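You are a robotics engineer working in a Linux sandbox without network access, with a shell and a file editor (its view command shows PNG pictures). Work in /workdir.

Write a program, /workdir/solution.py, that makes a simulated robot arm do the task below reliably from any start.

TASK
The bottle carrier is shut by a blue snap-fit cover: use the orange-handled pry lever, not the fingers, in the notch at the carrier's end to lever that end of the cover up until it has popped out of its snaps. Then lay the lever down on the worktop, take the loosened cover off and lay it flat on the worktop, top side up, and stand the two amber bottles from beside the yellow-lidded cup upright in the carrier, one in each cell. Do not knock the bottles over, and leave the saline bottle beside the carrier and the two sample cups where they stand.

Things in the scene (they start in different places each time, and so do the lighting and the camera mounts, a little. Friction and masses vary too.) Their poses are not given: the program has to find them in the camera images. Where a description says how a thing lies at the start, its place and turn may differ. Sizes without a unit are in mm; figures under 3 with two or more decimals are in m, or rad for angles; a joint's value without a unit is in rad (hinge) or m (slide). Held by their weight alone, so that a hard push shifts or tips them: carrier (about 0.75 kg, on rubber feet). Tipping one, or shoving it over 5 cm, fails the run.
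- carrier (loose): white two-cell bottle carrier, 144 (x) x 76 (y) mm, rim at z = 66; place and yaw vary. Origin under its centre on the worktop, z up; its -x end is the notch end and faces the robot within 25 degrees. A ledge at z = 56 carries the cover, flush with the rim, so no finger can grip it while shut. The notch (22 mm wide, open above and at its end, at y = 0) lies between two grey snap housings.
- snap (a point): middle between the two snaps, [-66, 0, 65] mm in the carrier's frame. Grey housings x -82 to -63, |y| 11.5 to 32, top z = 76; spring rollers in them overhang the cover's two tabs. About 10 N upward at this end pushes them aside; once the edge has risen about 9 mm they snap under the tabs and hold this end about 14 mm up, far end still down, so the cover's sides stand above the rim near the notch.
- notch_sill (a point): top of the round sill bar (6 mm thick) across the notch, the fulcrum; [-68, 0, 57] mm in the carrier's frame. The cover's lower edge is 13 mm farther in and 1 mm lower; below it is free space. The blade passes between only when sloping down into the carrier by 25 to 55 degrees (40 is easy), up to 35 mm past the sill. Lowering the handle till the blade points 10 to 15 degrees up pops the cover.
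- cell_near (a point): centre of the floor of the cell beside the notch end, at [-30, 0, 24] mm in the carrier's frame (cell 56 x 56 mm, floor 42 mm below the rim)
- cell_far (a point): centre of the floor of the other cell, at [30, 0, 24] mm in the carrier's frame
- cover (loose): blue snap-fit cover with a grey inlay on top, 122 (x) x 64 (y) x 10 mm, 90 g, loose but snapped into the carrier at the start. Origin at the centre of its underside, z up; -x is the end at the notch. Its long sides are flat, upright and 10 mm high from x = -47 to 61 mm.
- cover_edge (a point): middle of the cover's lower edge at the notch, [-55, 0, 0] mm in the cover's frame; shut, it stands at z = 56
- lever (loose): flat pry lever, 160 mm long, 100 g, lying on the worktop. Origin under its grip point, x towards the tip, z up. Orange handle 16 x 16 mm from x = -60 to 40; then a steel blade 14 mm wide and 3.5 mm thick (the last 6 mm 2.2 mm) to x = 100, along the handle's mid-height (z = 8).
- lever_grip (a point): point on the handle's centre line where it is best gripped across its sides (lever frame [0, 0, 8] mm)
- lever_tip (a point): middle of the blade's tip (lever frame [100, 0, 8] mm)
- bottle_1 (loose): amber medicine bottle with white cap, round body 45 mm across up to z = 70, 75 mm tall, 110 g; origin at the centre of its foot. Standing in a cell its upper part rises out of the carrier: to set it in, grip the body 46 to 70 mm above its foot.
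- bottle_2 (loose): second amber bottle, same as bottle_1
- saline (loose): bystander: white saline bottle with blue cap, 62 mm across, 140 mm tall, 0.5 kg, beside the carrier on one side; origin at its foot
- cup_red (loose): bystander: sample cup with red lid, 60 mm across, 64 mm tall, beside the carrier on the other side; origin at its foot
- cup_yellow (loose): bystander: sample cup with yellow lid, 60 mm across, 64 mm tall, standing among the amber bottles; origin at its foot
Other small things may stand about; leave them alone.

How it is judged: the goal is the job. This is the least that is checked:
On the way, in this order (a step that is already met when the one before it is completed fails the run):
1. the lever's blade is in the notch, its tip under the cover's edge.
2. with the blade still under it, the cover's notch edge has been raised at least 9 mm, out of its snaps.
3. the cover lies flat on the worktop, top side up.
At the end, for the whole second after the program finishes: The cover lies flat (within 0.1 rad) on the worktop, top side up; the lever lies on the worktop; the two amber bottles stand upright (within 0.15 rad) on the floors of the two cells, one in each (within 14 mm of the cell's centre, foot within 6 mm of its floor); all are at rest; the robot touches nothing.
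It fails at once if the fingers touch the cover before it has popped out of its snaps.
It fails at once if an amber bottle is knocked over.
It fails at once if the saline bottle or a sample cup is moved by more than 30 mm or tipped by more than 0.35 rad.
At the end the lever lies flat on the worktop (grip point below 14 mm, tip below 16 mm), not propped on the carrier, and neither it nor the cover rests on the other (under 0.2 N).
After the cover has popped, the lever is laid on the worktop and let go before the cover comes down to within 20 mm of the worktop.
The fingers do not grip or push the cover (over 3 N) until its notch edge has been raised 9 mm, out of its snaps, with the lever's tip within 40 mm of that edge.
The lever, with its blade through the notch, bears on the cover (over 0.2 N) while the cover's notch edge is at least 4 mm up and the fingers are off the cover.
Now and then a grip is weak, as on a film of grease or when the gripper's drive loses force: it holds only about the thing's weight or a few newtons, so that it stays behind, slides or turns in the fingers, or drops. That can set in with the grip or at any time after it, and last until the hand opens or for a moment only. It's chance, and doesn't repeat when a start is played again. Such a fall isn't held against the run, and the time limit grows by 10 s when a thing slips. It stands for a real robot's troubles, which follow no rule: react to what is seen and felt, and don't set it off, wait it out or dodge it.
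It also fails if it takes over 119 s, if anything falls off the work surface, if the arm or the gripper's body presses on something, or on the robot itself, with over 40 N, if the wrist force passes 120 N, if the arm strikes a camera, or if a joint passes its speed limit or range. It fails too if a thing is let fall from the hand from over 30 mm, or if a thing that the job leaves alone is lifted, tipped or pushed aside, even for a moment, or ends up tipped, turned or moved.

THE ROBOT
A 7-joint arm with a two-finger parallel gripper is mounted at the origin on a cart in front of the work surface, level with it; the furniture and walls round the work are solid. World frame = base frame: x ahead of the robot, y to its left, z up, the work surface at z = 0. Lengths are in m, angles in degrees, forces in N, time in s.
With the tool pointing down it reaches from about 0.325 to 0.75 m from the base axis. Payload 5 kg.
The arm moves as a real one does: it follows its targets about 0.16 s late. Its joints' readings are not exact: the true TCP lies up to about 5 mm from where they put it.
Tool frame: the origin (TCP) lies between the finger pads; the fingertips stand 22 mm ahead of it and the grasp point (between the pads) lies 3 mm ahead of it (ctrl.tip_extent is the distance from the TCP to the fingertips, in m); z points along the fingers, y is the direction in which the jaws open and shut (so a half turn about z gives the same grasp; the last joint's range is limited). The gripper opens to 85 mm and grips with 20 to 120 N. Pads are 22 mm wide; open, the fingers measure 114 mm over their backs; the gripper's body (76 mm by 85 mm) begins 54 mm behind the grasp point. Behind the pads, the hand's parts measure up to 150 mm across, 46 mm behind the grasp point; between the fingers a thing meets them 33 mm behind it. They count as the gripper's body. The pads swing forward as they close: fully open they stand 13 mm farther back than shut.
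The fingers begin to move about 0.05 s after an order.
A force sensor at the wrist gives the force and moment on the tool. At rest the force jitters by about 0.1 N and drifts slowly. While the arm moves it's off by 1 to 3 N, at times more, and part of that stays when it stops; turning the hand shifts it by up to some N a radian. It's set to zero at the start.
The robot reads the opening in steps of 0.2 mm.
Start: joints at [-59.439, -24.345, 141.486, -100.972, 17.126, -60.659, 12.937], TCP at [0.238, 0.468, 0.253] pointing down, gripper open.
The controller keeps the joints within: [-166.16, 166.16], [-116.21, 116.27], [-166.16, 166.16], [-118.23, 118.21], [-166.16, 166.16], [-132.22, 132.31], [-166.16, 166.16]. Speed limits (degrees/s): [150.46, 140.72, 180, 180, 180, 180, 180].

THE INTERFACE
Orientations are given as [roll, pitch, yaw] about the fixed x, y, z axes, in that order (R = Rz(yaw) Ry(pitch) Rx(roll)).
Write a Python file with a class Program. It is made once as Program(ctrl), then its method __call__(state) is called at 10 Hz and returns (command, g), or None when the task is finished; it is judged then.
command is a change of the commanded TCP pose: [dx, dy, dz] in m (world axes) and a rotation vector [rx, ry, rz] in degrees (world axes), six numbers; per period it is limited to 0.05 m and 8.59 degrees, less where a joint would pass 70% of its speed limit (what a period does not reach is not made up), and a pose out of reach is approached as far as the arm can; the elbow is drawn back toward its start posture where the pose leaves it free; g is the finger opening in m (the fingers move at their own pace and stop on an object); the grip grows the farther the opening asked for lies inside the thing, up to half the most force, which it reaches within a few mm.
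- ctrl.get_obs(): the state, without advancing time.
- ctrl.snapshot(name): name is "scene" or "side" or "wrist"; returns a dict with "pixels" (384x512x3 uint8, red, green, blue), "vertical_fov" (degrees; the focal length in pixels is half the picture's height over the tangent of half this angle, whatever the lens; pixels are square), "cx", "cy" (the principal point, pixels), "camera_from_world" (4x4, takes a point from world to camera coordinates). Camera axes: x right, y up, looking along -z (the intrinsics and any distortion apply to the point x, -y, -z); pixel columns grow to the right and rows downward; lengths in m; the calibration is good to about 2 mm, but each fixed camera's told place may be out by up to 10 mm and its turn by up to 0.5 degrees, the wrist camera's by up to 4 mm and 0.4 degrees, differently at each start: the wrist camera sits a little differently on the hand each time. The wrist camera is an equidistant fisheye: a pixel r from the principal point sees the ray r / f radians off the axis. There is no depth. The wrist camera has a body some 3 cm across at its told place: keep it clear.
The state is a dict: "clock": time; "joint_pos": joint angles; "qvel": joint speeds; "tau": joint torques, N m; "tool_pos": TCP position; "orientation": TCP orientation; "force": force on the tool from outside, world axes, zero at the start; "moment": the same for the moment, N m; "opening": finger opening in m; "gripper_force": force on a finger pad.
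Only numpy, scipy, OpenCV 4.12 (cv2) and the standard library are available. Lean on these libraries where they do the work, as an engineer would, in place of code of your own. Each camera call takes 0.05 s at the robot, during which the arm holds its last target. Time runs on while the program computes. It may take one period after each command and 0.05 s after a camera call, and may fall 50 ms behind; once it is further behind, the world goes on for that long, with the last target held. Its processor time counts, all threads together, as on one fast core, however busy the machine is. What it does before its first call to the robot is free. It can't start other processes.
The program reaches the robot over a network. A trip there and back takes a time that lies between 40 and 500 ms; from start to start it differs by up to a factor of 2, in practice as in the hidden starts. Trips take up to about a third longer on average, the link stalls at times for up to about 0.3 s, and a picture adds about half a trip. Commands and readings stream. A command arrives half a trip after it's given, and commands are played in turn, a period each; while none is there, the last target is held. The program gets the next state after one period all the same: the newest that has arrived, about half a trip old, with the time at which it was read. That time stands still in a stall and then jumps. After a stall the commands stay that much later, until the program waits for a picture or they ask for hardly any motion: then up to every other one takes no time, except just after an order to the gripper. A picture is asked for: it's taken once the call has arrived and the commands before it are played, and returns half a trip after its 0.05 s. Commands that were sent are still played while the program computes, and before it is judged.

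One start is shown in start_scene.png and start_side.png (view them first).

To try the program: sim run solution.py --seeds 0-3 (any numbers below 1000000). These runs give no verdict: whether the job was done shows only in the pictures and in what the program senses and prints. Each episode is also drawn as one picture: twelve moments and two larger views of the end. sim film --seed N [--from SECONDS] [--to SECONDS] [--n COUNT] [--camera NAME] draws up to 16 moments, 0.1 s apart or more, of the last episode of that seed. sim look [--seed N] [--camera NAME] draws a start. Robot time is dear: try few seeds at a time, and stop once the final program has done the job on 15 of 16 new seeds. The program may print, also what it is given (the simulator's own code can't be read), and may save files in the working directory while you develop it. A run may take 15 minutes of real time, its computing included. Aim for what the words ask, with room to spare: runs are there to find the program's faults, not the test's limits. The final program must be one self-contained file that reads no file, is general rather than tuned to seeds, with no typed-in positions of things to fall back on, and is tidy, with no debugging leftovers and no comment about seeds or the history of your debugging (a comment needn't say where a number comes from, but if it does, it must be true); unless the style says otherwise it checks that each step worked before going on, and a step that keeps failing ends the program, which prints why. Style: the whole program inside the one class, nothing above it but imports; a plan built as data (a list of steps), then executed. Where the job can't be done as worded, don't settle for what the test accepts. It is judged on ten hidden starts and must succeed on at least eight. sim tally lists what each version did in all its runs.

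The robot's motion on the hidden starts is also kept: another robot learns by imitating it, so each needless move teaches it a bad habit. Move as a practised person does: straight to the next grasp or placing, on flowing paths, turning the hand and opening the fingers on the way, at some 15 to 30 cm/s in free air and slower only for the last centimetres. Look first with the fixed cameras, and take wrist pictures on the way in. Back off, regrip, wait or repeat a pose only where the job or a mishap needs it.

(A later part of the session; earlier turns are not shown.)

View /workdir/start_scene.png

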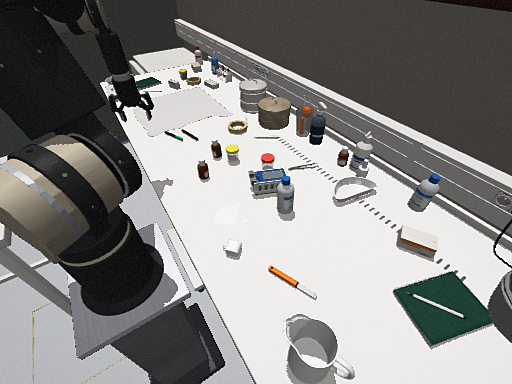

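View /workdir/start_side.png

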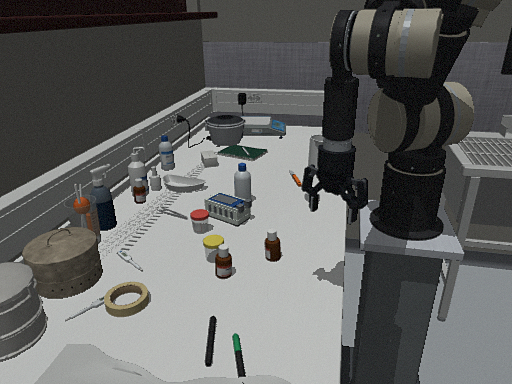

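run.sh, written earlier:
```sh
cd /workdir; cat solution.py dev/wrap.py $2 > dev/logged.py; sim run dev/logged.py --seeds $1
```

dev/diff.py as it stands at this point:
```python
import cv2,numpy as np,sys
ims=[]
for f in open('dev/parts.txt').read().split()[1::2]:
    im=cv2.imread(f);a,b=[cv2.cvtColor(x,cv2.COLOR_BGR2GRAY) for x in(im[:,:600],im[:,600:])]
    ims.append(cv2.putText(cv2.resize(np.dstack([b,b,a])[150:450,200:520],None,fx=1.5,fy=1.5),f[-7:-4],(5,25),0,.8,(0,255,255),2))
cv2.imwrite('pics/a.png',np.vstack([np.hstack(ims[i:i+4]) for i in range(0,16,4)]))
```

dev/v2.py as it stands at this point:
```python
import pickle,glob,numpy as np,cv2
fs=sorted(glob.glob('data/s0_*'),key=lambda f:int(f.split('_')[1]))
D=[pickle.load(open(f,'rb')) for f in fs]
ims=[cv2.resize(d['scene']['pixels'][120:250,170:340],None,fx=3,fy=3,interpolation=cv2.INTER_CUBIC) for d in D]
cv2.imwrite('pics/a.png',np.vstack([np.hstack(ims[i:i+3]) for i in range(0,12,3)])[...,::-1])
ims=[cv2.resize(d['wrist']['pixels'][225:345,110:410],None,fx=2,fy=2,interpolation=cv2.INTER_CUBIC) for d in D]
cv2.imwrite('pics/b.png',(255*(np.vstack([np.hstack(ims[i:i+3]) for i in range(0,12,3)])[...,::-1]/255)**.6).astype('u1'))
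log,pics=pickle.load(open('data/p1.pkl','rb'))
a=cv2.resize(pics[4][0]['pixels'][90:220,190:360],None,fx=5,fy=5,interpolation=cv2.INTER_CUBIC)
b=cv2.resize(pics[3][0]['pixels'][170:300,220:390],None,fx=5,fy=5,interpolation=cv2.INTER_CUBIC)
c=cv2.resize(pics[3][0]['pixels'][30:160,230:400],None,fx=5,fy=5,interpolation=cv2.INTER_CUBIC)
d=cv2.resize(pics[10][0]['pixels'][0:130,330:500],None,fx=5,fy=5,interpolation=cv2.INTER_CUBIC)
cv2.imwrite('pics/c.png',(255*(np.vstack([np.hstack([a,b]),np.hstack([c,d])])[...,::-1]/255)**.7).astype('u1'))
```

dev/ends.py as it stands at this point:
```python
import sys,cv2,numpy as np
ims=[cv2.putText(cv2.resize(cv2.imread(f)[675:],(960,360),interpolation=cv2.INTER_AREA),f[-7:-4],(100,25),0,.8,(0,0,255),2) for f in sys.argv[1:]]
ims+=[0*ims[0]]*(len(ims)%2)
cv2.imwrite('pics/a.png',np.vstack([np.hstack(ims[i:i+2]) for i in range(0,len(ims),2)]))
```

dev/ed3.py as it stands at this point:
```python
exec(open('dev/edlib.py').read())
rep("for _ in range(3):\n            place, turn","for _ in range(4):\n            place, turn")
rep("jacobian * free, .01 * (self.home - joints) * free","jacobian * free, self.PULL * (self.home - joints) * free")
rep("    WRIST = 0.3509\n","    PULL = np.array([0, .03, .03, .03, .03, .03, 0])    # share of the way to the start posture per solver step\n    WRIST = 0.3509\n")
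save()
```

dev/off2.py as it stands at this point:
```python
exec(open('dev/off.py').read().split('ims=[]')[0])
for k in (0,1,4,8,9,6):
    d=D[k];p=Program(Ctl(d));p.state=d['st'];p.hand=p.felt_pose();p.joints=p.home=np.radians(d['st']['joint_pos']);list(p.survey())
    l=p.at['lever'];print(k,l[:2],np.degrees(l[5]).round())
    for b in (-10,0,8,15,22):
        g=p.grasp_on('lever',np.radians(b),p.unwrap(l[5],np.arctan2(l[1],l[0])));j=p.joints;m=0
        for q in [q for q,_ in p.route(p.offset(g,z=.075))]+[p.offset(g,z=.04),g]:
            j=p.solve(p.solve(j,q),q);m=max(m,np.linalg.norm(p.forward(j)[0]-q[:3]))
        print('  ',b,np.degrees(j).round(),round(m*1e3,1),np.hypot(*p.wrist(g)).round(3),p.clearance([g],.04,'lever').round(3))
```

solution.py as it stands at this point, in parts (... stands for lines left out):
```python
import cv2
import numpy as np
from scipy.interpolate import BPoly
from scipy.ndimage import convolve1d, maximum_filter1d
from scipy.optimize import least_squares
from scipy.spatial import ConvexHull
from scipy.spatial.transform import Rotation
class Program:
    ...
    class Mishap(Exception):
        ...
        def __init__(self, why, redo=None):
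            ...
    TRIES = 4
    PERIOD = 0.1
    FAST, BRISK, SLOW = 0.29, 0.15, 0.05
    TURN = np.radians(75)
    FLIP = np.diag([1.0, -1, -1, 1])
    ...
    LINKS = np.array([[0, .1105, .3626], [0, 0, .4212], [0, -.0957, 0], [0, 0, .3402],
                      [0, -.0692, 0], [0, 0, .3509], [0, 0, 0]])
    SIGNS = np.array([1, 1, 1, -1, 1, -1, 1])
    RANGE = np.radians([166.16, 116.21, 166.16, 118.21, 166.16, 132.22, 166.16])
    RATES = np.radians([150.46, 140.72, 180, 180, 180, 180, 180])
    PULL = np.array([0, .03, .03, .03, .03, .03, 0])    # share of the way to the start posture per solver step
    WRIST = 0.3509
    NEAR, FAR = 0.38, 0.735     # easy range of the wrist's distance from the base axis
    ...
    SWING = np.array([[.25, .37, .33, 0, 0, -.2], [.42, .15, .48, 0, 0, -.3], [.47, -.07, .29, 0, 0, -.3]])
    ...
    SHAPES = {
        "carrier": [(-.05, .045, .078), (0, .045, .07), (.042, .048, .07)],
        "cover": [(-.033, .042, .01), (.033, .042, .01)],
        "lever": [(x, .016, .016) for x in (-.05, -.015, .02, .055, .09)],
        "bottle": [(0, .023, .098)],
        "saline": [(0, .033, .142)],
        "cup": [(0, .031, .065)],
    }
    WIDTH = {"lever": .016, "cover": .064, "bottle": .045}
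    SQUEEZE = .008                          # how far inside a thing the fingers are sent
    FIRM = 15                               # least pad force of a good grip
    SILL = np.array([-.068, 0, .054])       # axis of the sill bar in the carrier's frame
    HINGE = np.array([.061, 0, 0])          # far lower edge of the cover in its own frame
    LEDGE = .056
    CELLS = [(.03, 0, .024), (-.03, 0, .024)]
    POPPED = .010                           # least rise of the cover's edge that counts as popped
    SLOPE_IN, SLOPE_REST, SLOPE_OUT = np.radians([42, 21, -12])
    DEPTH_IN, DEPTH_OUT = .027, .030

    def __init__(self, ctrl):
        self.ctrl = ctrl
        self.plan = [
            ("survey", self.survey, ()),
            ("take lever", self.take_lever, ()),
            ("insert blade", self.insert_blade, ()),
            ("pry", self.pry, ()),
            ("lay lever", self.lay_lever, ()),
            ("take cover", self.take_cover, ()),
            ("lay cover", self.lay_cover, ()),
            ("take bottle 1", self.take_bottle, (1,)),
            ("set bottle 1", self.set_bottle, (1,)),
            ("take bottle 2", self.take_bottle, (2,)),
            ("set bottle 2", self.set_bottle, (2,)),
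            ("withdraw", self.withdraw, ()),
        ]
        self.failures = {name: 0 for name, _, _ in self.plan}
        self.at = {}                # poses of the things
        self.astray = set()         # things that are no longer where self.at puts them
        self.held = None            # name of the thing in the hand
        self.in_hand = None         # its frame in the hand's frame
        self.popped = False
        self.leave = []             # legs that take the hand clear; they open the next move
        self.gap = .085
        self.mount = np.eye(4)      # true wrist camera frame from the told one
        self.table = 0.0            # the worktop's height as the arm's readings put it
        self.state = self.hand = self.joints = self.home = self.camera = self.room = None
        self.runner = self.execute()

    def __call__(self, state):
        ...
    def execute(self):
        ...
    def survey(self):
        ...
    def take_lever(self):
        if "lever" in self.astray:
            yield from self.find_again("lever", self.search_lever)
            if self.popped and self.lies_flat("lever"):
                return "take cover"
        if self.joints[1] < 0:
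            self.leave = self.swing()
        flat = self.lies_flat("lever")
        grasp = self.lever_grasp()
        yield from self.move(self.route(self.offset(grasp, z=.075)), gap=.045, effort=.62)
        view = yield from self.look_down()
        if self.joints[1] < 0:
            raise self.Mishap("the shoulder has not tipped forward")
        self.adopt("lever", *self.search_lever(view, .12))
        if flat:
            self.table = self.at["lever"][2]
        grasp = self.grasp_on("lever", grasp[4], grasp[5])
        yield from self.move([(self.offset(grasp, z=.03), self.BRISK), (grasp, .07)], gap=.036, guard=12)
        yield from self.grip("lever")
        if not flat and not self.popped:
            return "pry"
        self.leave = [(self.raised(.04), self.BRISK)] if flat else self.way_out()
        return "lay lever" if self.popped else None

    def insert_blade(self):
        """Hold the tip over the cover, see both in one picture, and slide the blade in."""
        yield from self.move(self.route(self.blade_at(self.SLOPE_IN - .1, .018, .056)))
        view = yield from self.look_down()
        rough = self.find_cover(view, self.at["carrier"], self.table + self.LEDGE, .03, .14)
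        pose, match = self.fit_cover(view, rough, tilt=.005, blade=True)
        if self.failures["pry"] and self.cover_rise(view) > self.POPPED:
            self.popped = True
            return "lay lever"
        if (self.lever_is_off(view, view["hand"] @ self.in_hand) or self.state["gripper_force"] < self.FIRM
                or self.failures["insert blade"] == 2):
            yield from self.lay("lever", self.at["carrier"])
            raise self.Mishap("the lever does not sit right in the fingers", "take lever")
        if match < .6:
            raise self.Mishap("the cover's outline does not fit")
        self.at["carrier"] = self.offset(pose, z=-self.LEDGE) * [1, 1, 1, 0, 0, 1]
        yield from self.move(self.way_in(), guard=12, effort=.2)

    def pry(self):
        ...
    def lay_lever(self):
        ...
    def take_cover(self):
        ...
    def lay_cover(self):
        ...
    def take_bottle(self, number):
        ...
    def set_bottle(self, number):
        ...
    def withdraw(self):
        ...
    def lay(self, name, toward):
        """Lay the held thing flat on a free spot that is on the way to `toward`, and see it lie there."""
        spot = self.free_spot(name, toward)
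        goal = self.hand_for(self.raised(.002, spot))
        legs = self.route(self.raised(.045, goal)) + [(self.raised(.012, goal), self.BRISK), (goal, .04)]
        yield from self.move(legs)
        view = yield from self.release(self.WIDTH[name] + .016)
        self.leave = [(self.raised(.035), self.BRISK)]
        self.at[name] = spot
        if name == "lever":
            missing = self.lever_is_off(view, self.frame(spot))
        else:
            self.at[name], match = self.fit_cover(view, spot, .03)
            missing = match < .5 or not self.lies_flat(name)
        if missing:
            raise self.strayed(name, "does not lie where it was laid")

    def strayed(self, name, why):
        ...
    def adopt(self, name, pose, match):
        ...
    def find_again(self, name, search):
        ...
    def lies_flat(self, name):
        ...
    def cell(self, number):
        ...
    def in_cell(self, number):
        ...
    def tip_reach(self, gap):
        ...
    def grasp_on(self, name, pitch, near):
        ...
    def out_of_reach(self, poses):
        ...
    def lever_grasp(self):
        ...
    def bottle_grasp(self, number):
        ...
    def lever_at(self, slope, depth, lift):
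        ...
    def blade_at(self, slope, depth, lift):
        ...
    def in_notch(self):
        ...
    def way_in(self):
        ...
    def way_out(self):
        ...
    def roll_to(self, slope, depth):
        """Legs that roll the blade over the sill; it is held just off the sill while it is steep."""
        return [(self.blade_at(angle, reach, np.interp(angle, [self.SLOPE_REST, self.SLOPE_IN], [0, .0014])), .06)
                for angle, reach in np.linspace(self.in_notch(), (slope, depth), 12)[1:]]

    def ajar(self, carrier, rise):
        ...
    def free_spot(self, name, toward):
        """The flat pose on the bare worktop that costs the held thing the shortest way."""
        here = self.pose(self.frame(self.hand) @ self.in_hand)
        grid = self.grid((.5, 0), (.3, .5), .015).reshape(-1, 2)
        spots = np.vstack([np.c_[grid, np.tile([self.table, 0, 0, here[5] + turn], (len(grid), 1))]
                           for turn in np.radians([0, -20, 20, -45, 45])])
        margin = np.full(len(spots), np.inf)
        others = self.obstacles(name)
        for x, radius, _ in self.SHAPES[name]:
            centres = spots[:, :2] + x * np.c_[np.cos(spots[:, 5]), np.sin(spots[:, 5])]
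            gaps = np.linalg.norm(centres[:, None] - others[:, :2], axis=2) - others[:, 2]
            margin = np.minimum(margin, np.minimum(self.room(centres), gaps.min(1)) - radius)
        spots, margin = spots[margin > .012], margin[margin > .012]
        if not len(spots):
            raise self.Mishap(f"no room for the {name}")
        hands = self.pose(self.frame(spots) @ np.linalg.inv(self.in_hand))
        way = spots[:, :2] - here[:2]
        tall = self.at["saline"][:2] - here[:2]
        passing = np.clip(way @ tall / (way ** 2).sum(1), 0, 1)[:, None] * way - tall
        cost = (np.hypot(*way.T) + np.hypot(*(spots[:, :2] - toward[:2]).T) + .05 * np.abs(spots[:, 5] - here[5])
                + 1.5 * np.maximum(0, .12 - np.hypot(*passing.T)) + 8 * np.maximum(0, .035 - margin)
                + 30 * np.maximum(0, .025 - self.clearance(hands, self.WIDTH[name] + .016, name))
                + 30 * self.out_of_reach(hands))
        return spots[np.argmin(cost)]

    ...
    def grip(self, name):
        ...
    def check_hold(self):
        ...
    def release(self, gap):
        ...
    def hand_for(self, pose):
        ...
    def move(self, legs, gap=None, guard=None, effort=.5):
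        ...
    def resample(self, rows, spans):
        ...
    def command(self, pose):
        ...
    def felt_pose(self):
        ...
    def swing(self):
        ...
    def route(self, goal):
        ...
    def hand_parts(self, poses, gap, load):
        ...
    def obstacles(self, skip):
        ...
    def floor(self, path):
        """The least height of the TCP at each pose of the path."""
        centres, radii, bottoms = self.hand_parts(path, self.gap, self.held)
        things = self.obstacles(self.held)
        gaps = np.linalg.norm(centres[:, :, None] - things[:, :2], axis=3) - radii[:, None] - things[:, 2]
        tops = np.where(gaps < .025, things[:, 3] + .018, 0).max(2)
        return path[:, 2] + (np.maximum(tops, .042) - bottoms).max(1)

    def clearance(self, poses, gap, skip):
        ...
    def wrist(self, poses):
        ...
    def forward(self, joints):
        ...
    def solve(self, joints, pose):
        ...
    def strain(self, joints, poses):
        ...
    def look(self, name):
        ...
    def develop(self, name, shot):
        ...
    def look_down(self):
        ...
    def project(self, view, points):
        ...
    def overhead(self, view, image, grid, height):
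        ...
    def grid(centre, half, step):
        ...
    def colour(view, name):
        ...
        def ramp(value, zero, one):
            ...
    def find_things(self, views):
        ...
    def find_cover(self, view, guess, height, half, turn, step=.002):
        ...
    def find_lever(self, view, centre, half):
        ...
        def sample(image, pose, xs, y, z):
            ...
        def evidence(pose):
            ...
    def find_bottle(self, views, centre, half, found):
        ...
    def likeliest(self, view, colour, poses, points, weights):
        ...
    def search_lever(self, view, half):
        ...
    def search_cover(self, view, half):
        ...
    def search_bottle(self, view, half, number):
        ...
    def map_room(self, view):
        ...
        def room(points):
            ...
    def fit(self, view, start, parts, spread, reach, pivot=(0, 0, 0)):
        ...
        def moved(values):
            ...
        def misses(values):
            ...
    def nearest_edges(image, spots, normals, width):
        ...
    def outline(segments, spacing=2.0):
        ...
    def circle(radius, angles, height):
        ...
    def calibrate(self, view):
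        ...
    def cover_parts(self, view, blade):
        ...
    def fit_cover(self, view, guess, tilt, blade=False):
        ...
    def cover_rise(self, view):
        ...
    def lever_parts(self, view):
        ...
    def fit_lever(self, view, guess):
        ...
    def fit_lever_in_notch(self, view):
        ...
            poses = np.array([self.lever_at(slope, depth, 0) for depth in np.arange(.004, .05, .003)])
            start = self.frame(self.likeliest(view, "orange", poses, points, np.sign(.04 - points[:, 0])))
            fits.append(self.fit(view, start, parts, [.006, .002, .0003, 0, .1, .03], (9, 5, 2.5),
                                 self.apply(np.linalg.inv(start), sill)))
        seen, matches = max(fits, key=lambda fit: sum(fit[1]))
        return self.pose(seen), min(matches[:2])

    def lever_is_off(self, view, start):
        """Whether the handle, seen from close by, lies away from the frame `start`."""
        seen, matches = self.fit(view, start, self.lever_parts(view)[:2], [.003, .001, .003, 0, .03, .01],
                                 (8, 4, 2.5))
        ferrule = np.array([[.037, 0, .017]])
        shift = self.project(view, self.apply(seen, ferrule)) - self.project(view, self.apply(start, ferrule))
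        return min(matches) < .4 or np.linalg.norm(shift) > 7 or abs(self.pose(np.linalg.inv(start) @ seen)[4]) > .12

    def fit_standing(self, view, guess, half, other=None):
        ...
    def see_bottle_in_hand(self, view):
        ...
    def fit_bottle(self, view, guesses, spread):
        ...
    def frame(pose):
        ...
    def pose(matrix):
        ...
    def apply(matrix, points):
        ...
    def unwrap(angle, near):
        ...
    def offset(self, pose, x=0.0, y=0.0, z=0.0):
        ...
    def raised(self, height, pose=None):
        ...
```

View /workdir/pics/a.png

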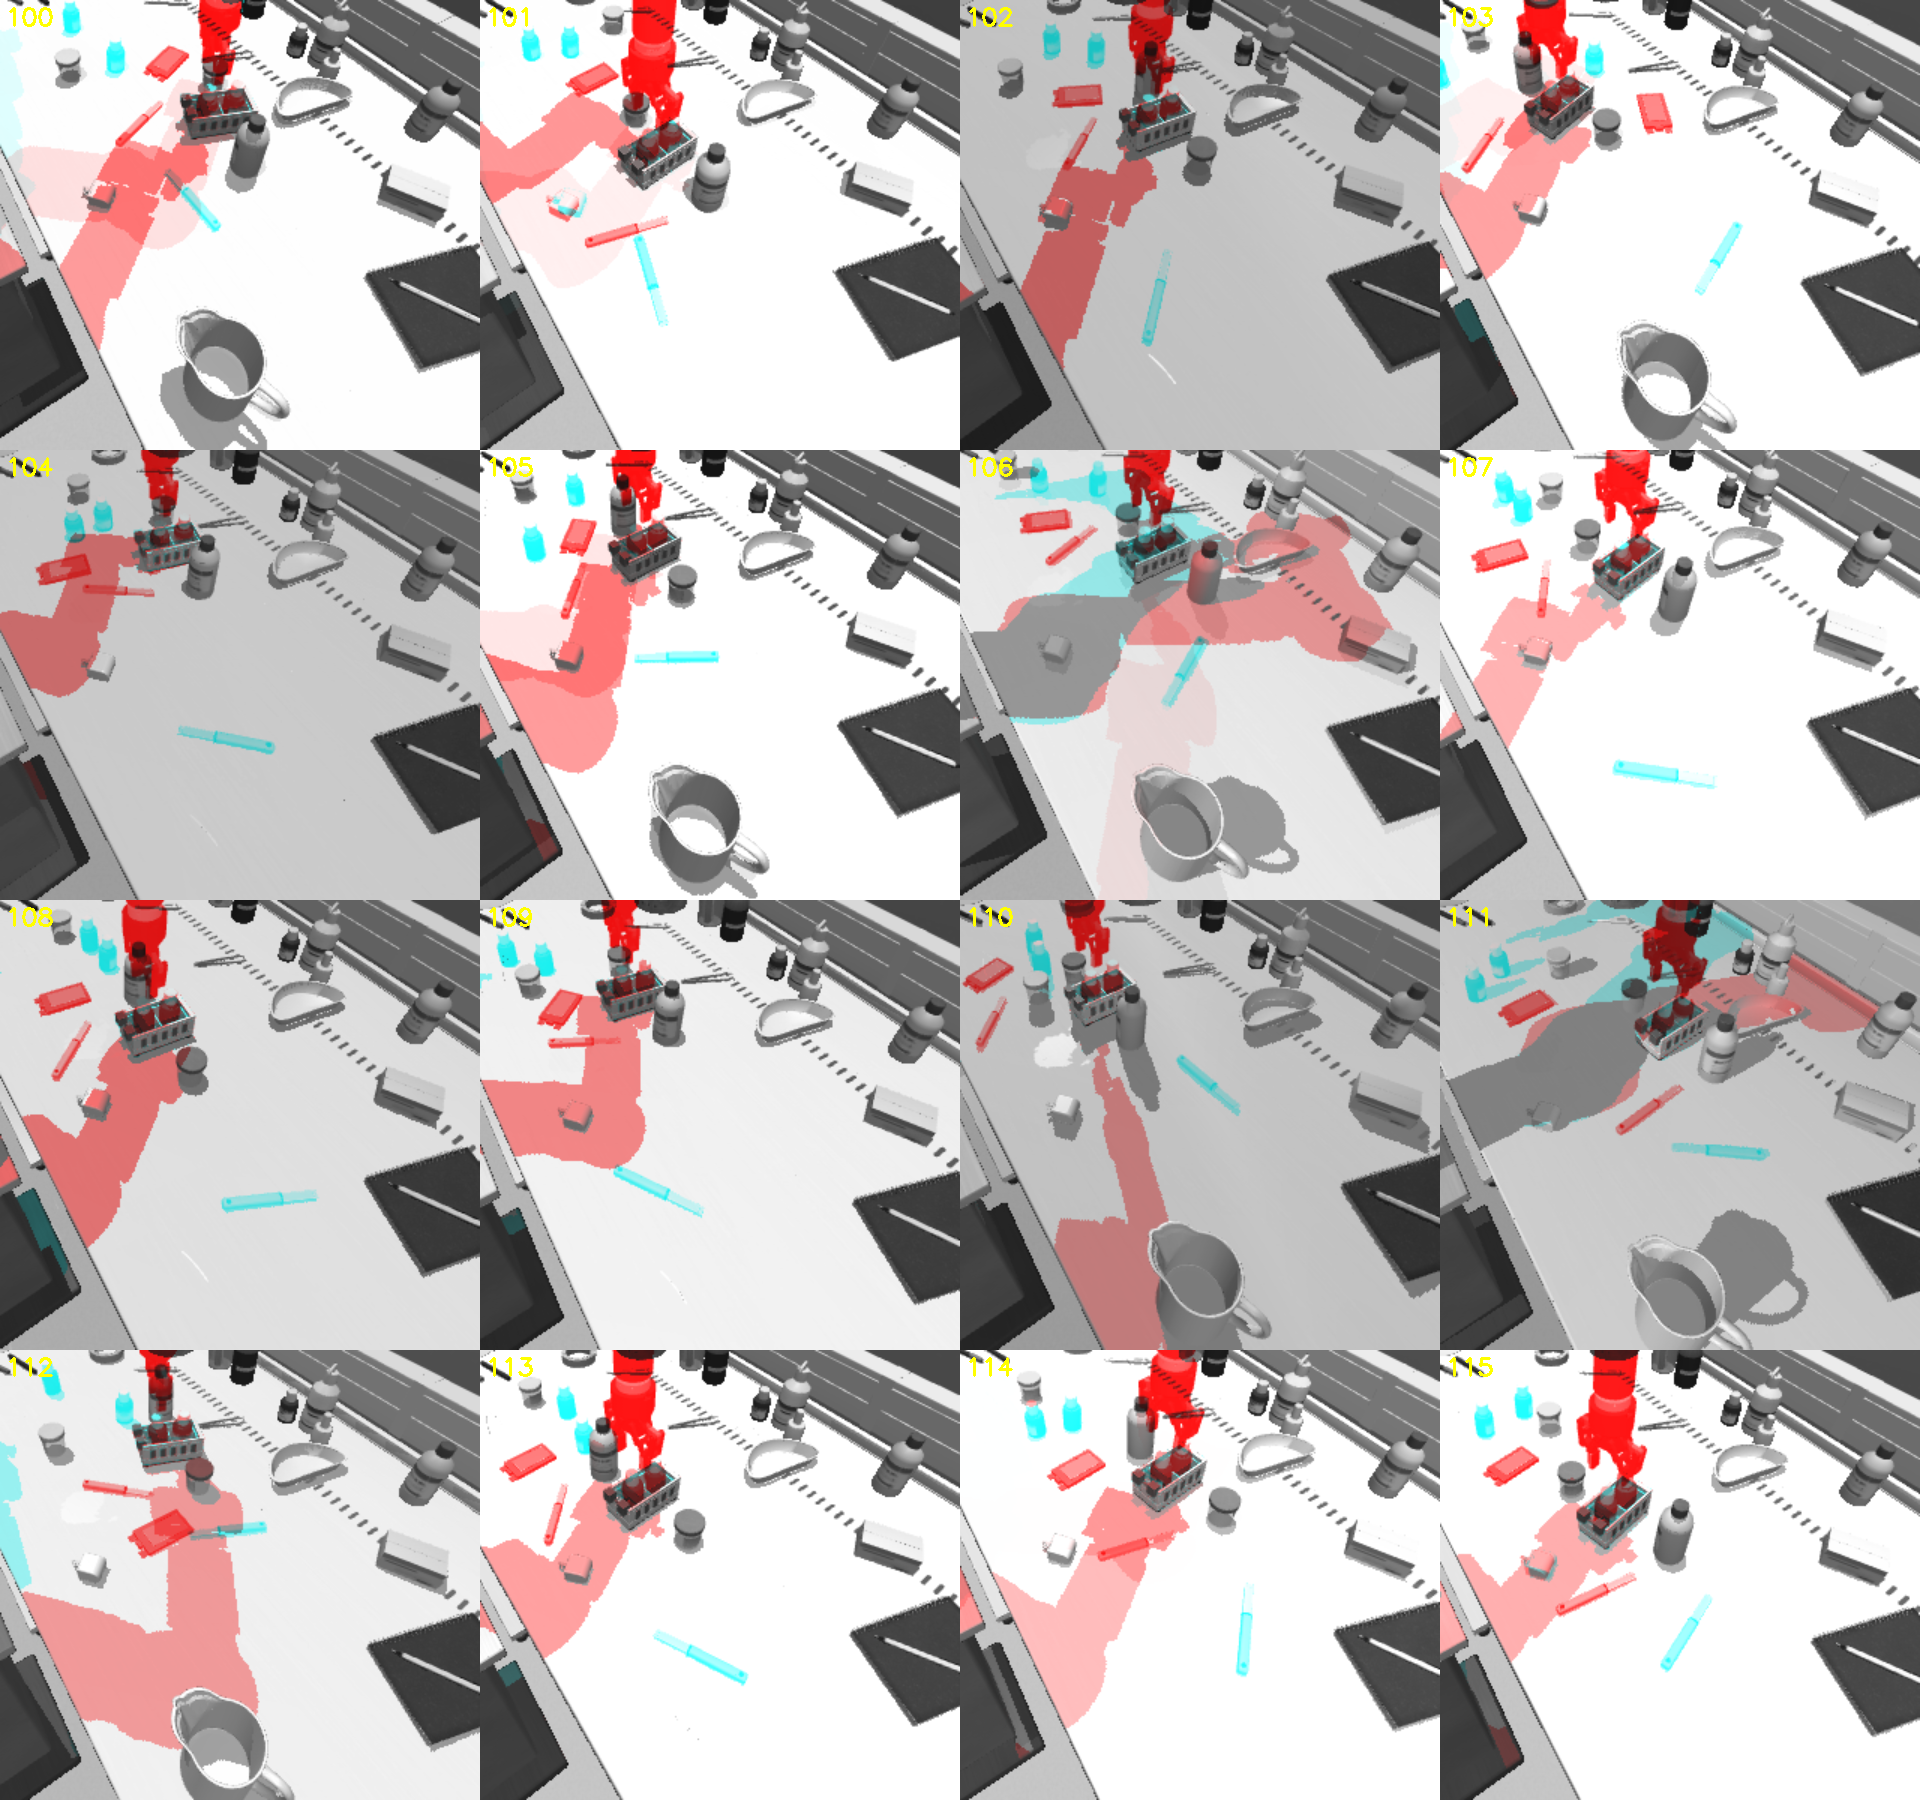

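```bash
cd /workdir && sim film --seed 101 --from 17 --to 22.5 --n 12 --camera side | tee dev/p1.txt; python3 - <<'EOF'
import cv2,numpy as np
P={f[-7:-4]:f for f in open('dev/parts.txt').read().split()[1::2]}
ims=[]
for k in('101','111','115','114'):
    im=cv2.imread(P[k]);ims.append(np.vstack([cv2.resize(x[255:325,225:305],None,fx=5,fy=5,interpolation=cv2.INTER_CUBIC) for x in(im[:,:600],im[:,600:])]))
cv2.imwrite('pics/b.png',np.hstack(ims))
EOF
cp $(cut -d' ' -f2 dev/p1.txt) pics/c.png
```

View /workdir/pics/c.png

View /workdir/pics/b.png

```text
picture: /workdir/pics/part_36_101.png
```

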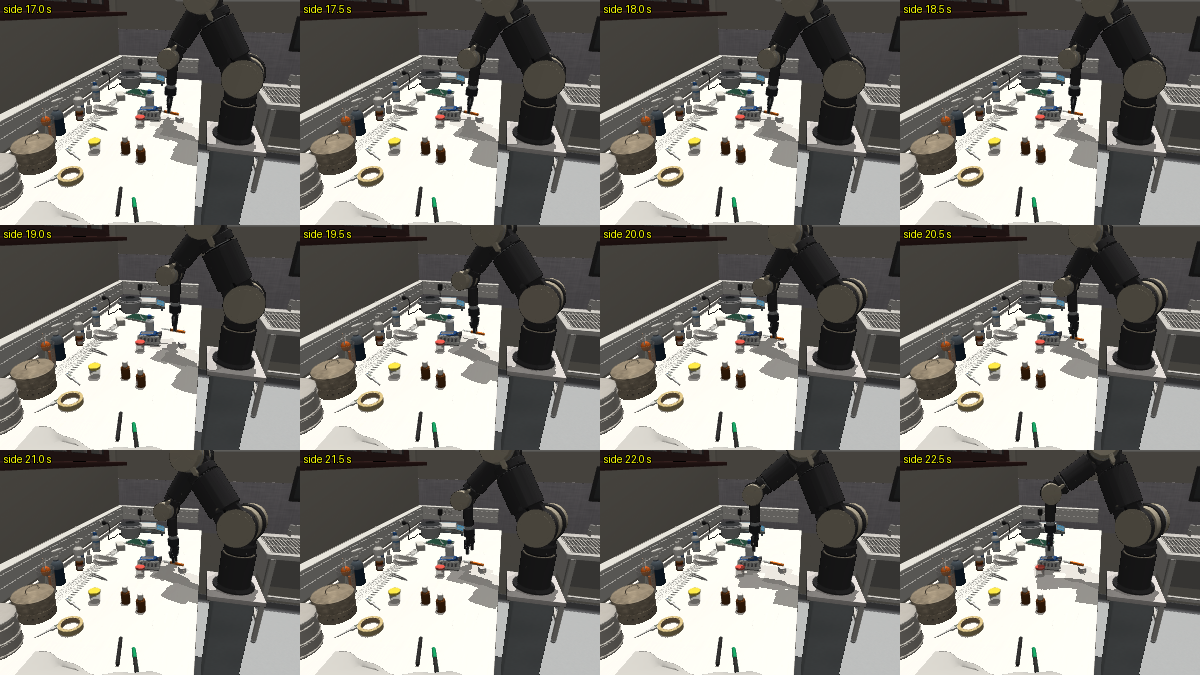

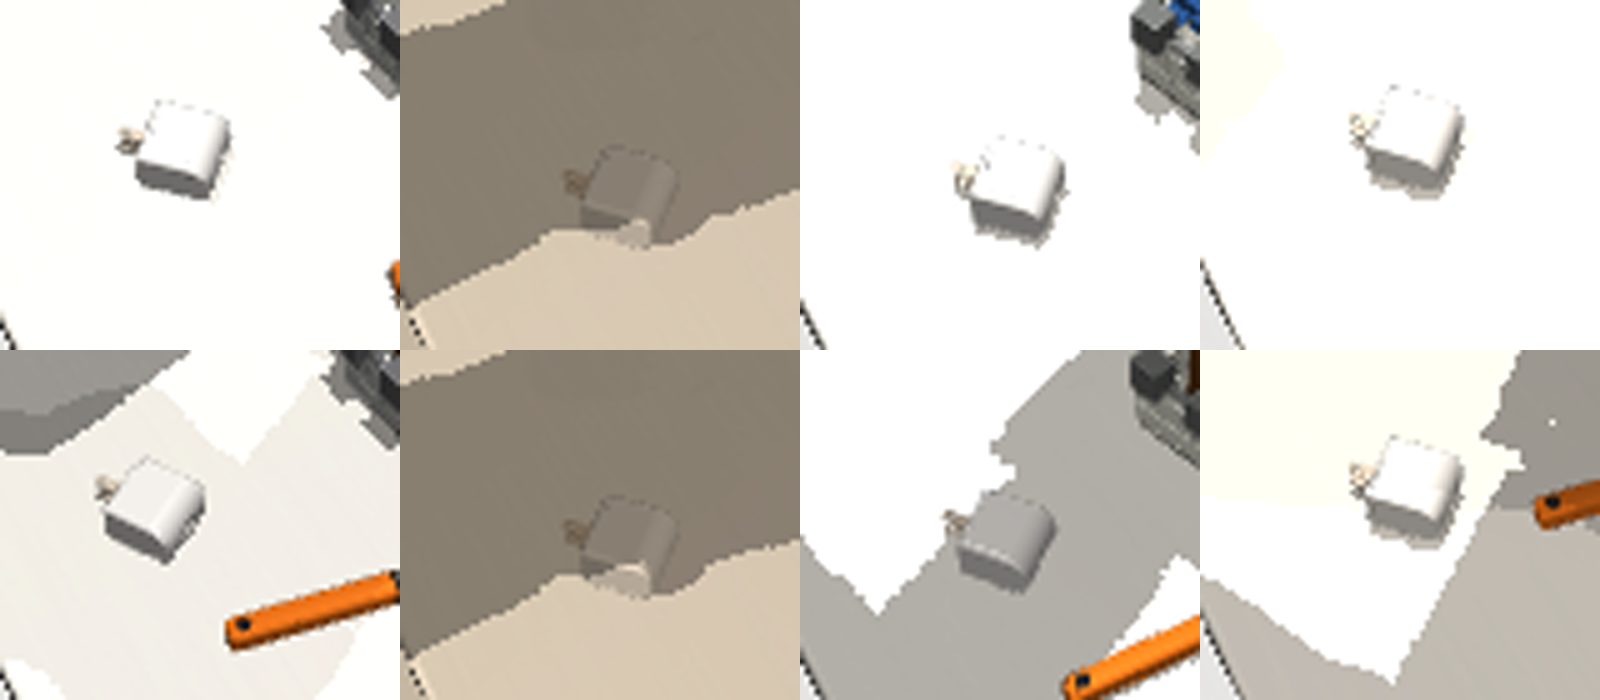

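```bash
cd /workdir && cat > dev/t20.py <<'EOF'
exec(open('dev/ld.py').read())
for tag in '7d207 9aaf5 def77 81c52 d1327 f7e23 cae9f'.split():
    L,P=load(tag);q=[q for q in P if q['step']=='pry'][0];p,v=restore(q);row=[]
    for l in L:
        if l[4]=='pry':
            p.state=l[0];p.hand=p.felt_pose();s,d=p.in_notch();T=p.frame(p.hand)@p.in_hand;tip=p.apply(T,np.array([.1,0,.0091]))[2]-p.at['carrier'][2]-.056
            if s<.3: row.append('%.0f/%.1f:%.0f'%(np.degrees(s),tip*1e3,l[0]['force'][2]))
    print(tag,*row,'| end',round((p.apply(T,np.array([-.06,0,0]))[2]-p.table)*1e3,1))
ims=[]
for tag,stp in(('81c52','take lever'),('81c52','insert blade'),('ff26f','set bottle 1'),('cae9f','take lever')):
    L,P=load(tag);q=[q for q in P if q['step']==stp and q['name']=='wrist'][-1 if tag=='cae9f' else 0];p,v=restore(q);G=p.grid((.32,-.1),.06,.0003);print(np.linalg.inv(v['from_world'])[:3,3])
    ims.append(np.vstack([p.overhead(v,v['raw'],G,z)[::-1,::-1] for z in(0.002,.026,.034)]))
im=np.hstack(ims).clip(0,255).astype('u1');im[::67]=(0,255,0);im[:,::67]=(0,255,0);cv2.imwrite('pics/a.png',im[...,::-1])
EOF
python3 dev/t20.py
```

View /workdir/pics/a.png

```text
7d207 16/-4.0:1 14/-2.5:1 13/-1.8:1 12/-1.6:2 10/-1.6:5 9/-1.6:8 8/-1.6:12 8/-1.7:14 7/-1.5:11 6/-0.6:9 4/1.6:3 4/2.2:2 2/3.0:1 1/3.2:4 0/3.5:3 -1/4.2:3 -2/4.9:3 -2/5.2:3 -4/6.2:2 -5/6.9:1 -6/7.9:-1 -7/8.4:-1 -9/9.0:0 -12/10.0:1 -12/10.2:1 | end 23.5
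9aaf5 17/-4.2:3 16/-3.0:2 14/-2.1:1 13/-1.7:2 13/-1.7:2 11/-0.6:3 10/0.1:3 8/0.9:3 7/1.5:3 6/2.0:4 5/2.8:3 4/3.7:2 2/4.8:1 1/5.4:1 -1/6.0:1 -2/6.7:1 -3/7.3:1 -4/7.7:2 -6/8.4:1 -7/9.1:2 -9/9.7:3 -12/11.1:3 | end 23.6
def77 16/-4.9:4 14/-3.9:5 13/-3.5:5 11/-3.0:9 10/-3.1:11 9/-3.2:10 8/-2.5:10 7/-1.0:6 6/0.3:3 5/0.9:3 3/1.3:4 2/1.8:6 1/2.2:6 -0/3.0:5 -1/3.6:5 -2/4.2:5 -4/4.9:5 -5/5.5:5 -5/5.5:5 -8/8.0:2 -12/8.7:7 | end 22.2
81c52 15/-2.2:1 11/0.3:-4 9/2.1:-6 7/2.7:-6 5/2.9:-3 4/2.8:0 3/2.7:3 2/2.8:6 1/3.6:5 -0/5.2:1 -2/6.8:-1 -3/7.6:-2 -4/8.1:-0 -5/8.6:-1 -7/9.3:-0 -8/9.9:-1 -9/10.7:-1 -10/11.8:-1 -12/11.5:1 -12/11.4:1 -12/11.4:2 | end 22.6
d1327 16/-2.8:3 13/-1.5:2 12/-0.6:0 10/0.3:0 9/1.1:0 7/1.5:2 6/1.7:4 6/1.6:6 5/1.5:10 4/1.4:11 3/2.3:9 2/3.7:5 1/4.6:2 1/5.2:2 -0/5.4:3 -1/5.8:3 -2/6.3:4 -3/6.6:3 -4/7.2:4 -5/7.6:3 -5/8.3:1 -6/8.9:0 -7/9.7:-1 -8/10.3:-0 -9/10.8:-0 -12/10.5:5 -12/10.7:4 | end 23.7
f7e23 16/-4.2:4 14/-2.5:1 13/-1.8:1 12/-1.4:3 11/-1.5:5 10/-1.8:9 9/-1.9:12 8/-1.3:11 7/0.2:7 6/1.6:3 5/2.1:3 4/2.5:3 3/2.8:4 2/3.4:5 1/3.9:5 0/4.4:5 -1/4.9:4 -2/5.4:5 -3/6.2:3 -4/7.0:2 -5/7.8:1 -6/8.3:2 -7/8.8:2 -9/9.4:3 -12/10.5:5 -12/10.7:4 | end 23.6
cae9f 17/-2.4:-3 16/-3.2:-3 14/-3.0:-0 13/-2.5:-0 12/-2.3:1 11/-2.0:0 9/-0.7:-1 8/0.9:-2 7/1.8:-1 6/2.4:0 5/2.7:-0 4/3.3:0 3/3.9:-0 2/4.4:-1 1/5.0:0 -1/5.5:0 -2/6.2:-0 -3/7.2:-2 -4/8.1:-2 -6/8.7:-3 -7/9.3:-1 -8/9.8:-1 | end 34.5
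[ 0.36 -0.25  0.21]
[0.62 0.08 0.2 ]
[0.58 0.12 0.28]
[ 0.51 -0.23  0.21]
```

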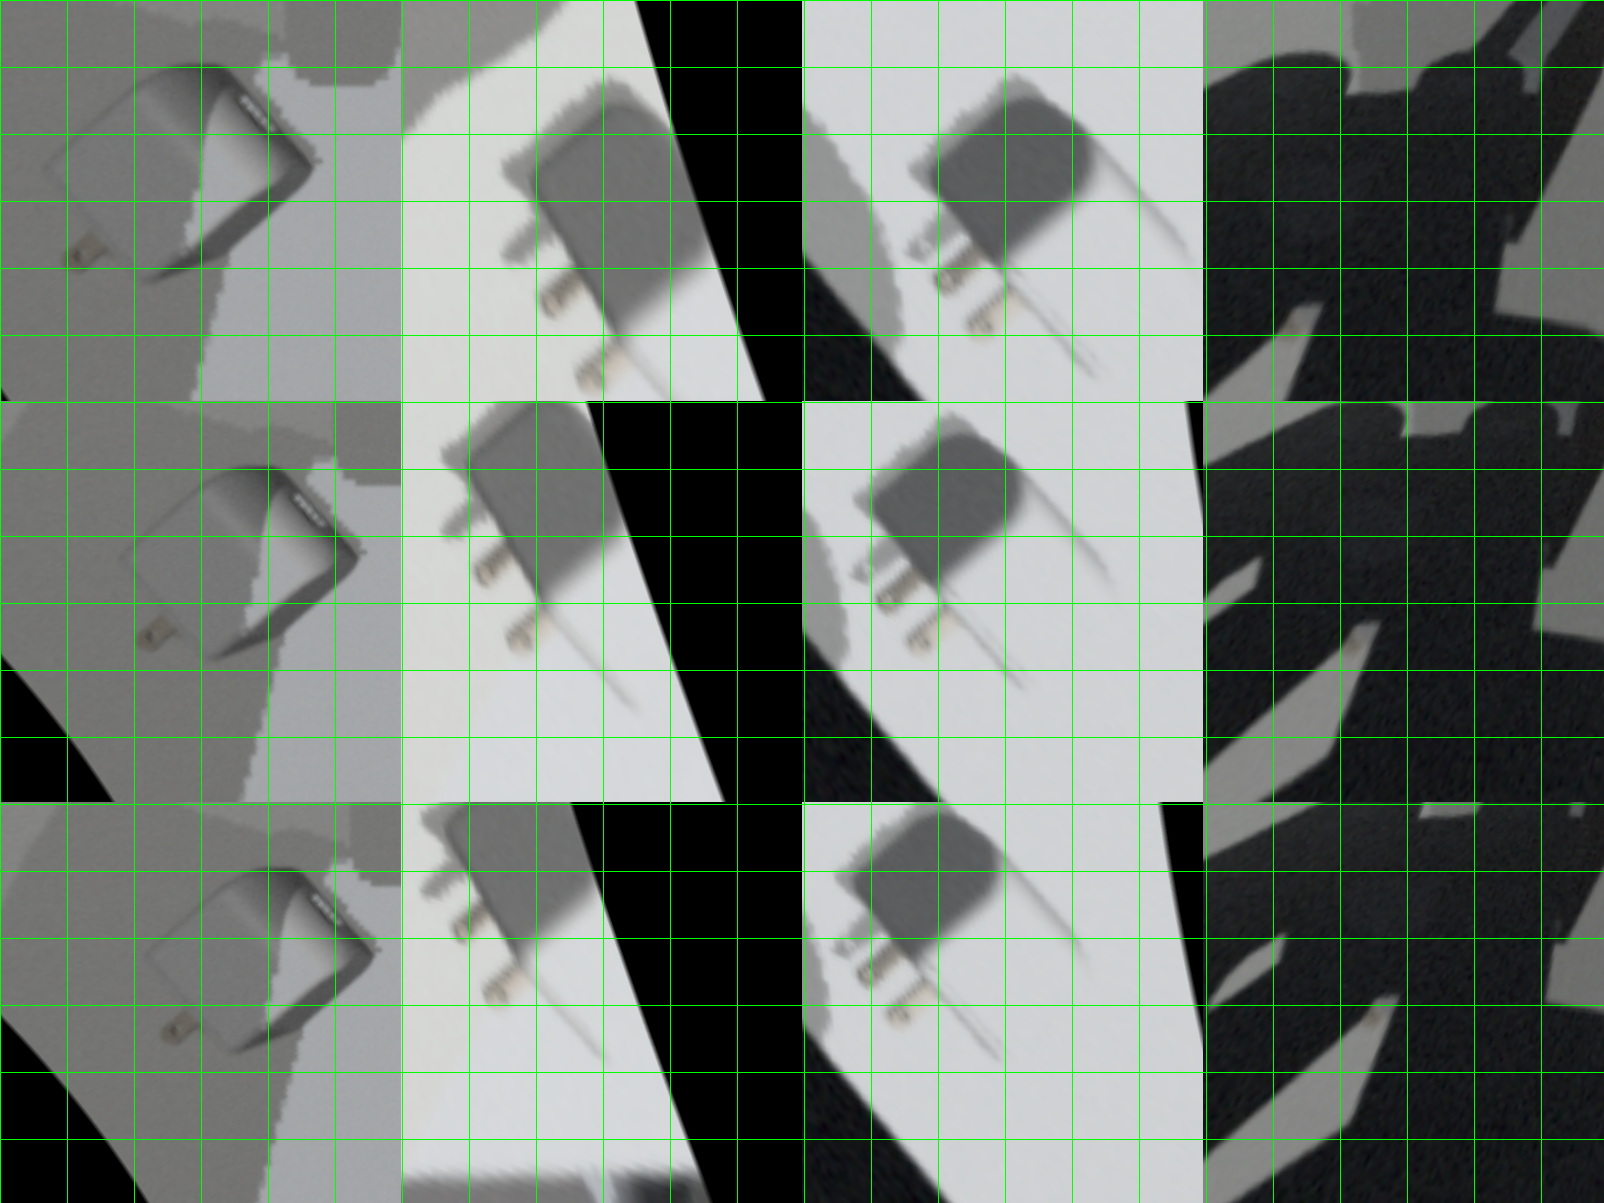

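```bash
cd /workdir && cp solution.py dev/v13_solution.py && cat > dev/ed16.py <<'EOF'
exec(open('dev/edlib.py').read())
rep('''    SLOPE_IN, SLOPE_REST, SLOPE_OUT = np.radians([42, 21, -12])
    DEPTH_IN, DEPTH_OUT = .027, .030
''','''    CRUISE = .05                            # least height of the hand and its load over the worktop in transit
    # The blade's slope and its tip's depth past the sill. The pry ends deep and shallow, so that
    # the handle's end stays above small things on the worktop. A loose lever rests at SLOPE_REST.
    SLOPE_IN, SLOPE_REST, SLOPE_OUT = np.radians([42, 21, -6.5])
    DEPTH_IN, DEPTH_OUT = .027, .035
''')
between('''        """Legs that roll the blade over the sill;''','''    def ajar(''','''        """Legs that roll the blade over the sill; it is held just off it while steep and at the very end."""
        slopes = [self.SLOPE_OUT, self.SLOPE_OUT + .03, self.SLOPE_REST, self.SLOPE_IN]
        return [(self.blade_at(angle, reach, np.interp(angle, slopes, [.0025, 0, 0, .0014])), .06)
                for angle, reach in np.linspace(self.in_notch(), (slope, depth), 28)[1:]]

''')
rep("np.maximum(tops, .042)","np.maximum(tops, self.CRUISE)")
rep("[(self.raised(.04), self.BRISK)] if flat","[(self.raised(self.CRUISE), self.BRISK)] if flat")
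rep("legs = self.route(self.raised(.045, goal)) + [","legs = self.route(self.raised(self.CRUISE, goal)) + [")
rep("self.leave = [(self.raised(.035), self.BRISK)]","self.leave = [(self.raised(self.CRUISE), self.BRISK)]")
rep("8 * np.maximum(0, .035 - margin)","12 * np.maximum(0, .035 - margin)")
rep("self.lever_is_off(view, self.frame(spot))","self.lever_is_off(view, self.frame(spot), 14)")
rep('''    def lever_is_off(self, view, start):
        """Whether the handle, seen from close by, lies away from the frame `start`."""''','''    def lever_is_off(self, view, start, slack=7):
        """Whether the handle, seen from close by, lies over `slack` pixels away from the frame `start`."""''')
rep('''[.003, .001, .003, 0, .03, .01],
                                 (8, 4, 2.5))''','''[.003, .002, .003, 0, .03, .03],
                                 (slack + 1, 5, 2.5))''')
rep('''        return min(matches) < .4 or np.linalg.norm(shift) > 7 or abs(self.pose(np.linalg.inv(start) @ seen)[4]) > .12''','''        tilt = self.pose(np.linalg.inv(start) @ seen)[4]
        return min(matches) < .4 or np.linalg.norm(shift) > slack or abs(tilt) > .12''')
save()
EOF
python3 dev/ed16.py; cat > dev/t21.py <<'EOF'
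exec(open('dev/off.py').read().split('ims=[]')[0])
for d in D:
    p=Program(Ctl(d));p.state=d['st'];p.hand=p.felt_pose();list(p.survey());print((p.room(np.array([(.334,-.081),(.361,-.115),(.335,-.15),(.305,-.106)]))*1e3).round())
EOF
python3 dev/t21.py; touch dev/verbose; bash dev/run.sh 101,110,115 | grep -v "0. 0. 0.\]\|0.  0. -0.\]"; sim tally | tail -2
```

```text
[14.  4. 11.  0.]
[11.  0. 13.  0.]
[ 8.  8. 11.  0.]
[12.  0. 11.  0.]
[18.  9. 17.  0.]
[ 6.  0. 13.  0.]
[14.  4. 17.  0.]
[11.  8. 17.  0.]
[14. 11. 22.  0.]
[11.  6. 21.  0.]
[8. 0. 8. 0.]
[ 4.  9. 11.  0.]
seed 101: ran (54.54 s, 0.51 s of it while the program computed)
  peaks (forces smoothed over 0.04 s; joint_speed as a share of its limit): {'wrist_N': 44.95, 'joint_speed': 0.49}
  printed:
      0.0 survey
          fit [ 0.2 -0.9  0.9] [-0.   0.   0.3] [1.] z 376.3
      1.3 take lever
    log 526f8
          fit [ 1.7 -0.1  1.3] [0.  0.  0.1] [1. 1. 1. 1.] z 1.3
      8.2 insert blade
          fit [ 0.  -0.5 -0. ] [-0. -0.  0.] [1.] z 57.4
          fit [-0.1  0.1 -0. ] [0.  1.  0.1] [1. 1.] z 144.8
      13.2 pry
          fit [ 3.3 -0.6  6.9] [-0.   6.4 -0.1] [1.] z 64.3
          fit [ 2.9 -0.6  3.3] [-0.   3.1 -0.1] [1.] z 64.2
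          fit [ 2.8 -0.6 -0.3] [-0.  -0.3 -0.1] [1.] z 64.2
          fit [0.  0.1 0.2] [0.  0.9 0. ] [1. 1.] z 49.8
      17.1 lay lever
          fit [ 0.1  1.3 -3.7] [-0.  -1.6  0.8] [1. 1.] z -2.3
      20.2 take cover
          fit [ 1.4 -1.  -0.5] [-1.2 -0.9 -0.2] [1.] z 64.1
      23.9 lay cover
          fit [ 0.3 -0.2 -0.6] [-1.   0.1  0.1] [1.] z 1.1
      27.1 take bottle 1
      30.8 set bottle 1
          WEAK 31.1 bottle 1 7.512009173515253 0.043254
    31.6 s, set bottle 1: bottle 1 has slipped out of the fingers
      31.6 take bottle 1
      36.4 set bottle 1
      41.5 take bottle 2
      46.5 set bottle 2
      52.0 withdraw
    Done.
seed 110: ran (49.11 s, 0.28 s of it while the program computed)
  peaks (forces smoothed over 0.04 s; joint_speed as a share of its limit): {'wrist_N': 38.34, 'joint_speed': 0.5}
  printed:
      0.0 survey
          fit [ 0.1 -1.6  1.3] [-0.  0.  0.] [1.] z 376.8
      1.4 take lever
    log ece78
          fit [ 1.5 -0.   1.8] [0.  0.  0.2] [1. 1. 1. 1.] z 1.8
          fit [ 10.4  -1.2 -20.1] [0.  0.  0.2] [1.  0.5 0.  1. ] z -20.1
      7.9 insert blade
          fit [ 0.3 -1.6  0. ] [ 0.1 -0.  -0.2] [1.] z 57.9
          fit [-0.2  0.1  0.6] [-0.   0.9  0.1] [0.95 1.  ] z 146.8
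      13.2 pry
          fit [2.1 0.5 6.7] [0.  6.2 0.3] [1.] z 64.6
          fit [1.8 0.5 3.1] [0.  2.8 0.3] [1.] z 64.6
          fit [ 1.7  0.5 -0.5] [ 0.  -0.6  0.3] [1.] z 64.5
          fit [-0.6  0.1  0.2] [-0.   1.4  0.3] [0.95 1.  ] z 49.5
      17.3 lay lever
          fit [-0.7  1.3 -3.6] [ 0.  -0.7  1.5] [1. 1.] z -1.7
      20.5 take cover
          fit [ 0.9 -0.3 -0.8] [ 0.8 -1.1  0.4] [1.] z 64.3
      24.7 lay cover
          fit [ 0.2 -0.2 -0.8] [ 0.1 -0.1 -0.4] [1.] z 1.4
      28.2 take bottle 1
      32.3 set bottle 1
      37.4 take bottle 2
      41.9 set bottle 2
      46.6 withdraw
    Done.
seed 115: ran (47.46 s, 0.31 s of it while the program computed)
  peaks (forces smoothed over 0.04 s; joint_speed as a share of its limit): {'wrist_N': 39.25, 'joint_speed': 0.46}
  printed:
      0.0 survey
          fit [-0.2  3.6 -3.4] [0.1 0.  0. ] [1.] z 370.9
      1.2 take lever
    log 26dd2
          fit [ 0.9  0.1 -0.2] [0.  0.  0.1] [1. 1. 1. 1.] z -0.2
          fit [ 11.5  -0.9 -22.9] [0.  0.  0.1] [1.  0.5 0.  1. ] z -22.9
      7.8 insert blade
          fit [ 0.8 -0.6  1.8] [-0.  -0.  -2.4] [1.] z 57.6
          fit [-1.4  0.1  1.1] [-0.   1.8  0. ] [0.97 1.  ] z 146.7
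      12.2 pry
          fit [ 2.9 -0.5  8.1] [ 0.   7.6 -0.6] [1.] z 65.7
          fit [ 2.5 -0.6  4.5] [ 0.   4.2 -0.6] [1.] z 65.7
          fit [ 2.3 -0.6  0.9] [ 0.   0.8 -0.6] [1.] z 65.6
          fit [-1.2  0.1  1.3] [0.  1.4 0. ] [1. 1.] z 50.7
      15.8 lay lever
          fit [-1.3 -2.4 -3.2] [-0.  -1.1 -0.1] [0.93 1.  ] z -3.3
      18.8 take cover
          fit [ 1.9 -0.6 -0.8] [-0.2 -1.5 -0.4] [1.] z 63.9
      22.4 lay cover
          fit [ 0.3  0.  -1.5] [-0.5 -0.2  0. ] [1.] z 0.6
      25.9 take bottle 1
      29.9 set bottle 1
      34.8 take bottle 2
      39.6 set bottle 2
      45.0 withdraw
    Done.
seed 101 drawn, picture: /workdir/pics/film_53_101.png
seed 110 drawn, picture: /workdir/pics/film_53_110.png
seed 115 drawn, picture: /workdir/pics/film_53_115.png
3 run
version 14, dev/logged.py: 3 runs, on seeds 101,110,115; peak wrist force 45 N, highest fall 1 mm, largest shift of a thing to be left alone 0 mm
The program as it stands hasn't run.
```

```bash
cd /workdir && rm dev/verbose; sed -i 's/spots\[margin > .012\], margin\[margin > .012\]/spots[margin > .02], margin[margin > .02]/; s/12 \* np.maximum(0, .035 - margin)/10 * np.maximum(0, .045 - margin)/' solution.py; cat > dev/t22.py <<'EOF'
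exec(open('dev/ld.py').read())
import glob
for f in sorted(glob.glob('data/q_*')):
    L,P=load(f[7:12]);q=[q for q in P if q['step']=='pry'][0];p,_=restore(q);lev=p.at['lever'];p.at['lever']=P[3]['at']['lever'];p.map_room(p.develop('scene',P[0]['shot']))
    low=min((p.apply(p.frame(np.r_[l[0]['tool_pos'],np.radians(l[0]['orientation'])])@p.FLIP@p.in_hand,np.array([-.06,0,0]))[2]-p.table) for l in L if l[4]=='pry' and l[5])
    out=[]
    for n,to in(('lever','carrier'),('cover','bottle 1')):
        if n=='cover': p.at['cover']=p.ajar(p.at['carrier'],.013);p.hand=p.grasp_on(n,0,p.at['carrier'][5]);p.in_hand=np.linalg.inv(p.frame(p.hand))@p.frame(p.at['cover'])
        p.held=n;s=p.free_spot(n,p.at[to]);p.at[n]=s;h=p.hand_for(s)
        out+=[n,s[:2],'room %.0f'%(1e3*min(p.room(p.offset(s,x=x)[:2])-r for x,r,_ in p.SHAPES[n])),'way %.2f'%np.hypot(*(h-p.hand)[:2]),'reach %.3f'%p.out_of_reach(h[None])[0]]
    print(f[7:12],'end %.0f'%(low*1e3),*out)
EOF
python3 dev/t22.py; awk 'length>120' solution.py; python3 -m pyflakes solution.py
```

```text
1e7e5 end 33 lever [0.38 0.07] room 45 way 0.07 reach 0.000 cover [0.5  0.22] room 55 way 0.25 reach 0.000
26dd2 end 51 lever [ 0.36 -0.22] room 44 way 0.11 reach 0.000 cover [0.4  0.18] room 43 way 0.29 reach 0.000
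526f8 end 49 lever [ 0.36 -0.21] room 45 way 0.10 reach 0.000 cover [0.53 0.2 ] room 47 way 0.31 reach 0.000
7d207 end 23 lever [0.41 0.  ] room 46 way 0.06 reach 0.000 cover [0.48 0.18] room 45 way 0.24 reach 0.000
81c52 end 23 lever [0.38 0.1 ] room 49 way 0.10 reach 0.000 cover [0.3  0.27] room 46 way 0.31 reach 0.000
83347 end 34 lever [ 0.41 -0.03] room 45 way 0.07 reach 0.000 cover [0.46 0.14] room 51 way 0.25 reach 0.000
9aaf5 end 24 lever [0.3  0.26] room 49 way 0.11 reach 0.000 cover [0.4 0.4] room 46 way 0.30 reach 0.000
cae9f end 34 lever [0.34 0.12] room 48 way 0.07 reach 0.000 cover [ 0.71 -0.01] room 48 way 0.20 reach 0.000
d1327 end 24 lever [0.47 0.  ] room 46 way 0.06 reach 0.000 cover [0.53 0.15] room 29 way 0.19 reach 0.000
def77 end 22 lever [ 0.41 -0.24] room 60 way 0.09 reach 0.000 cover [0.42 0.12] room 44 way 0.26 reach 0.000
ece78 end 49 lever [0.3  0.28] room 48 way 0.21 reach 0.000 cover [0.36 0.46] room 51 way 0.40 reach 0.000
f7e23 end 24 lever [0.4  0.04] room 45 way 0.07 reach 0.000 cover [0.34 0.2 ] room 46 way 0.32 reach 0.000
ff26f end -1 lever [0.34 0.28] room 46 way 0.12 reach 0.000 cover [0.67 0.03] room 45 way 0.21 reach 0.000
```

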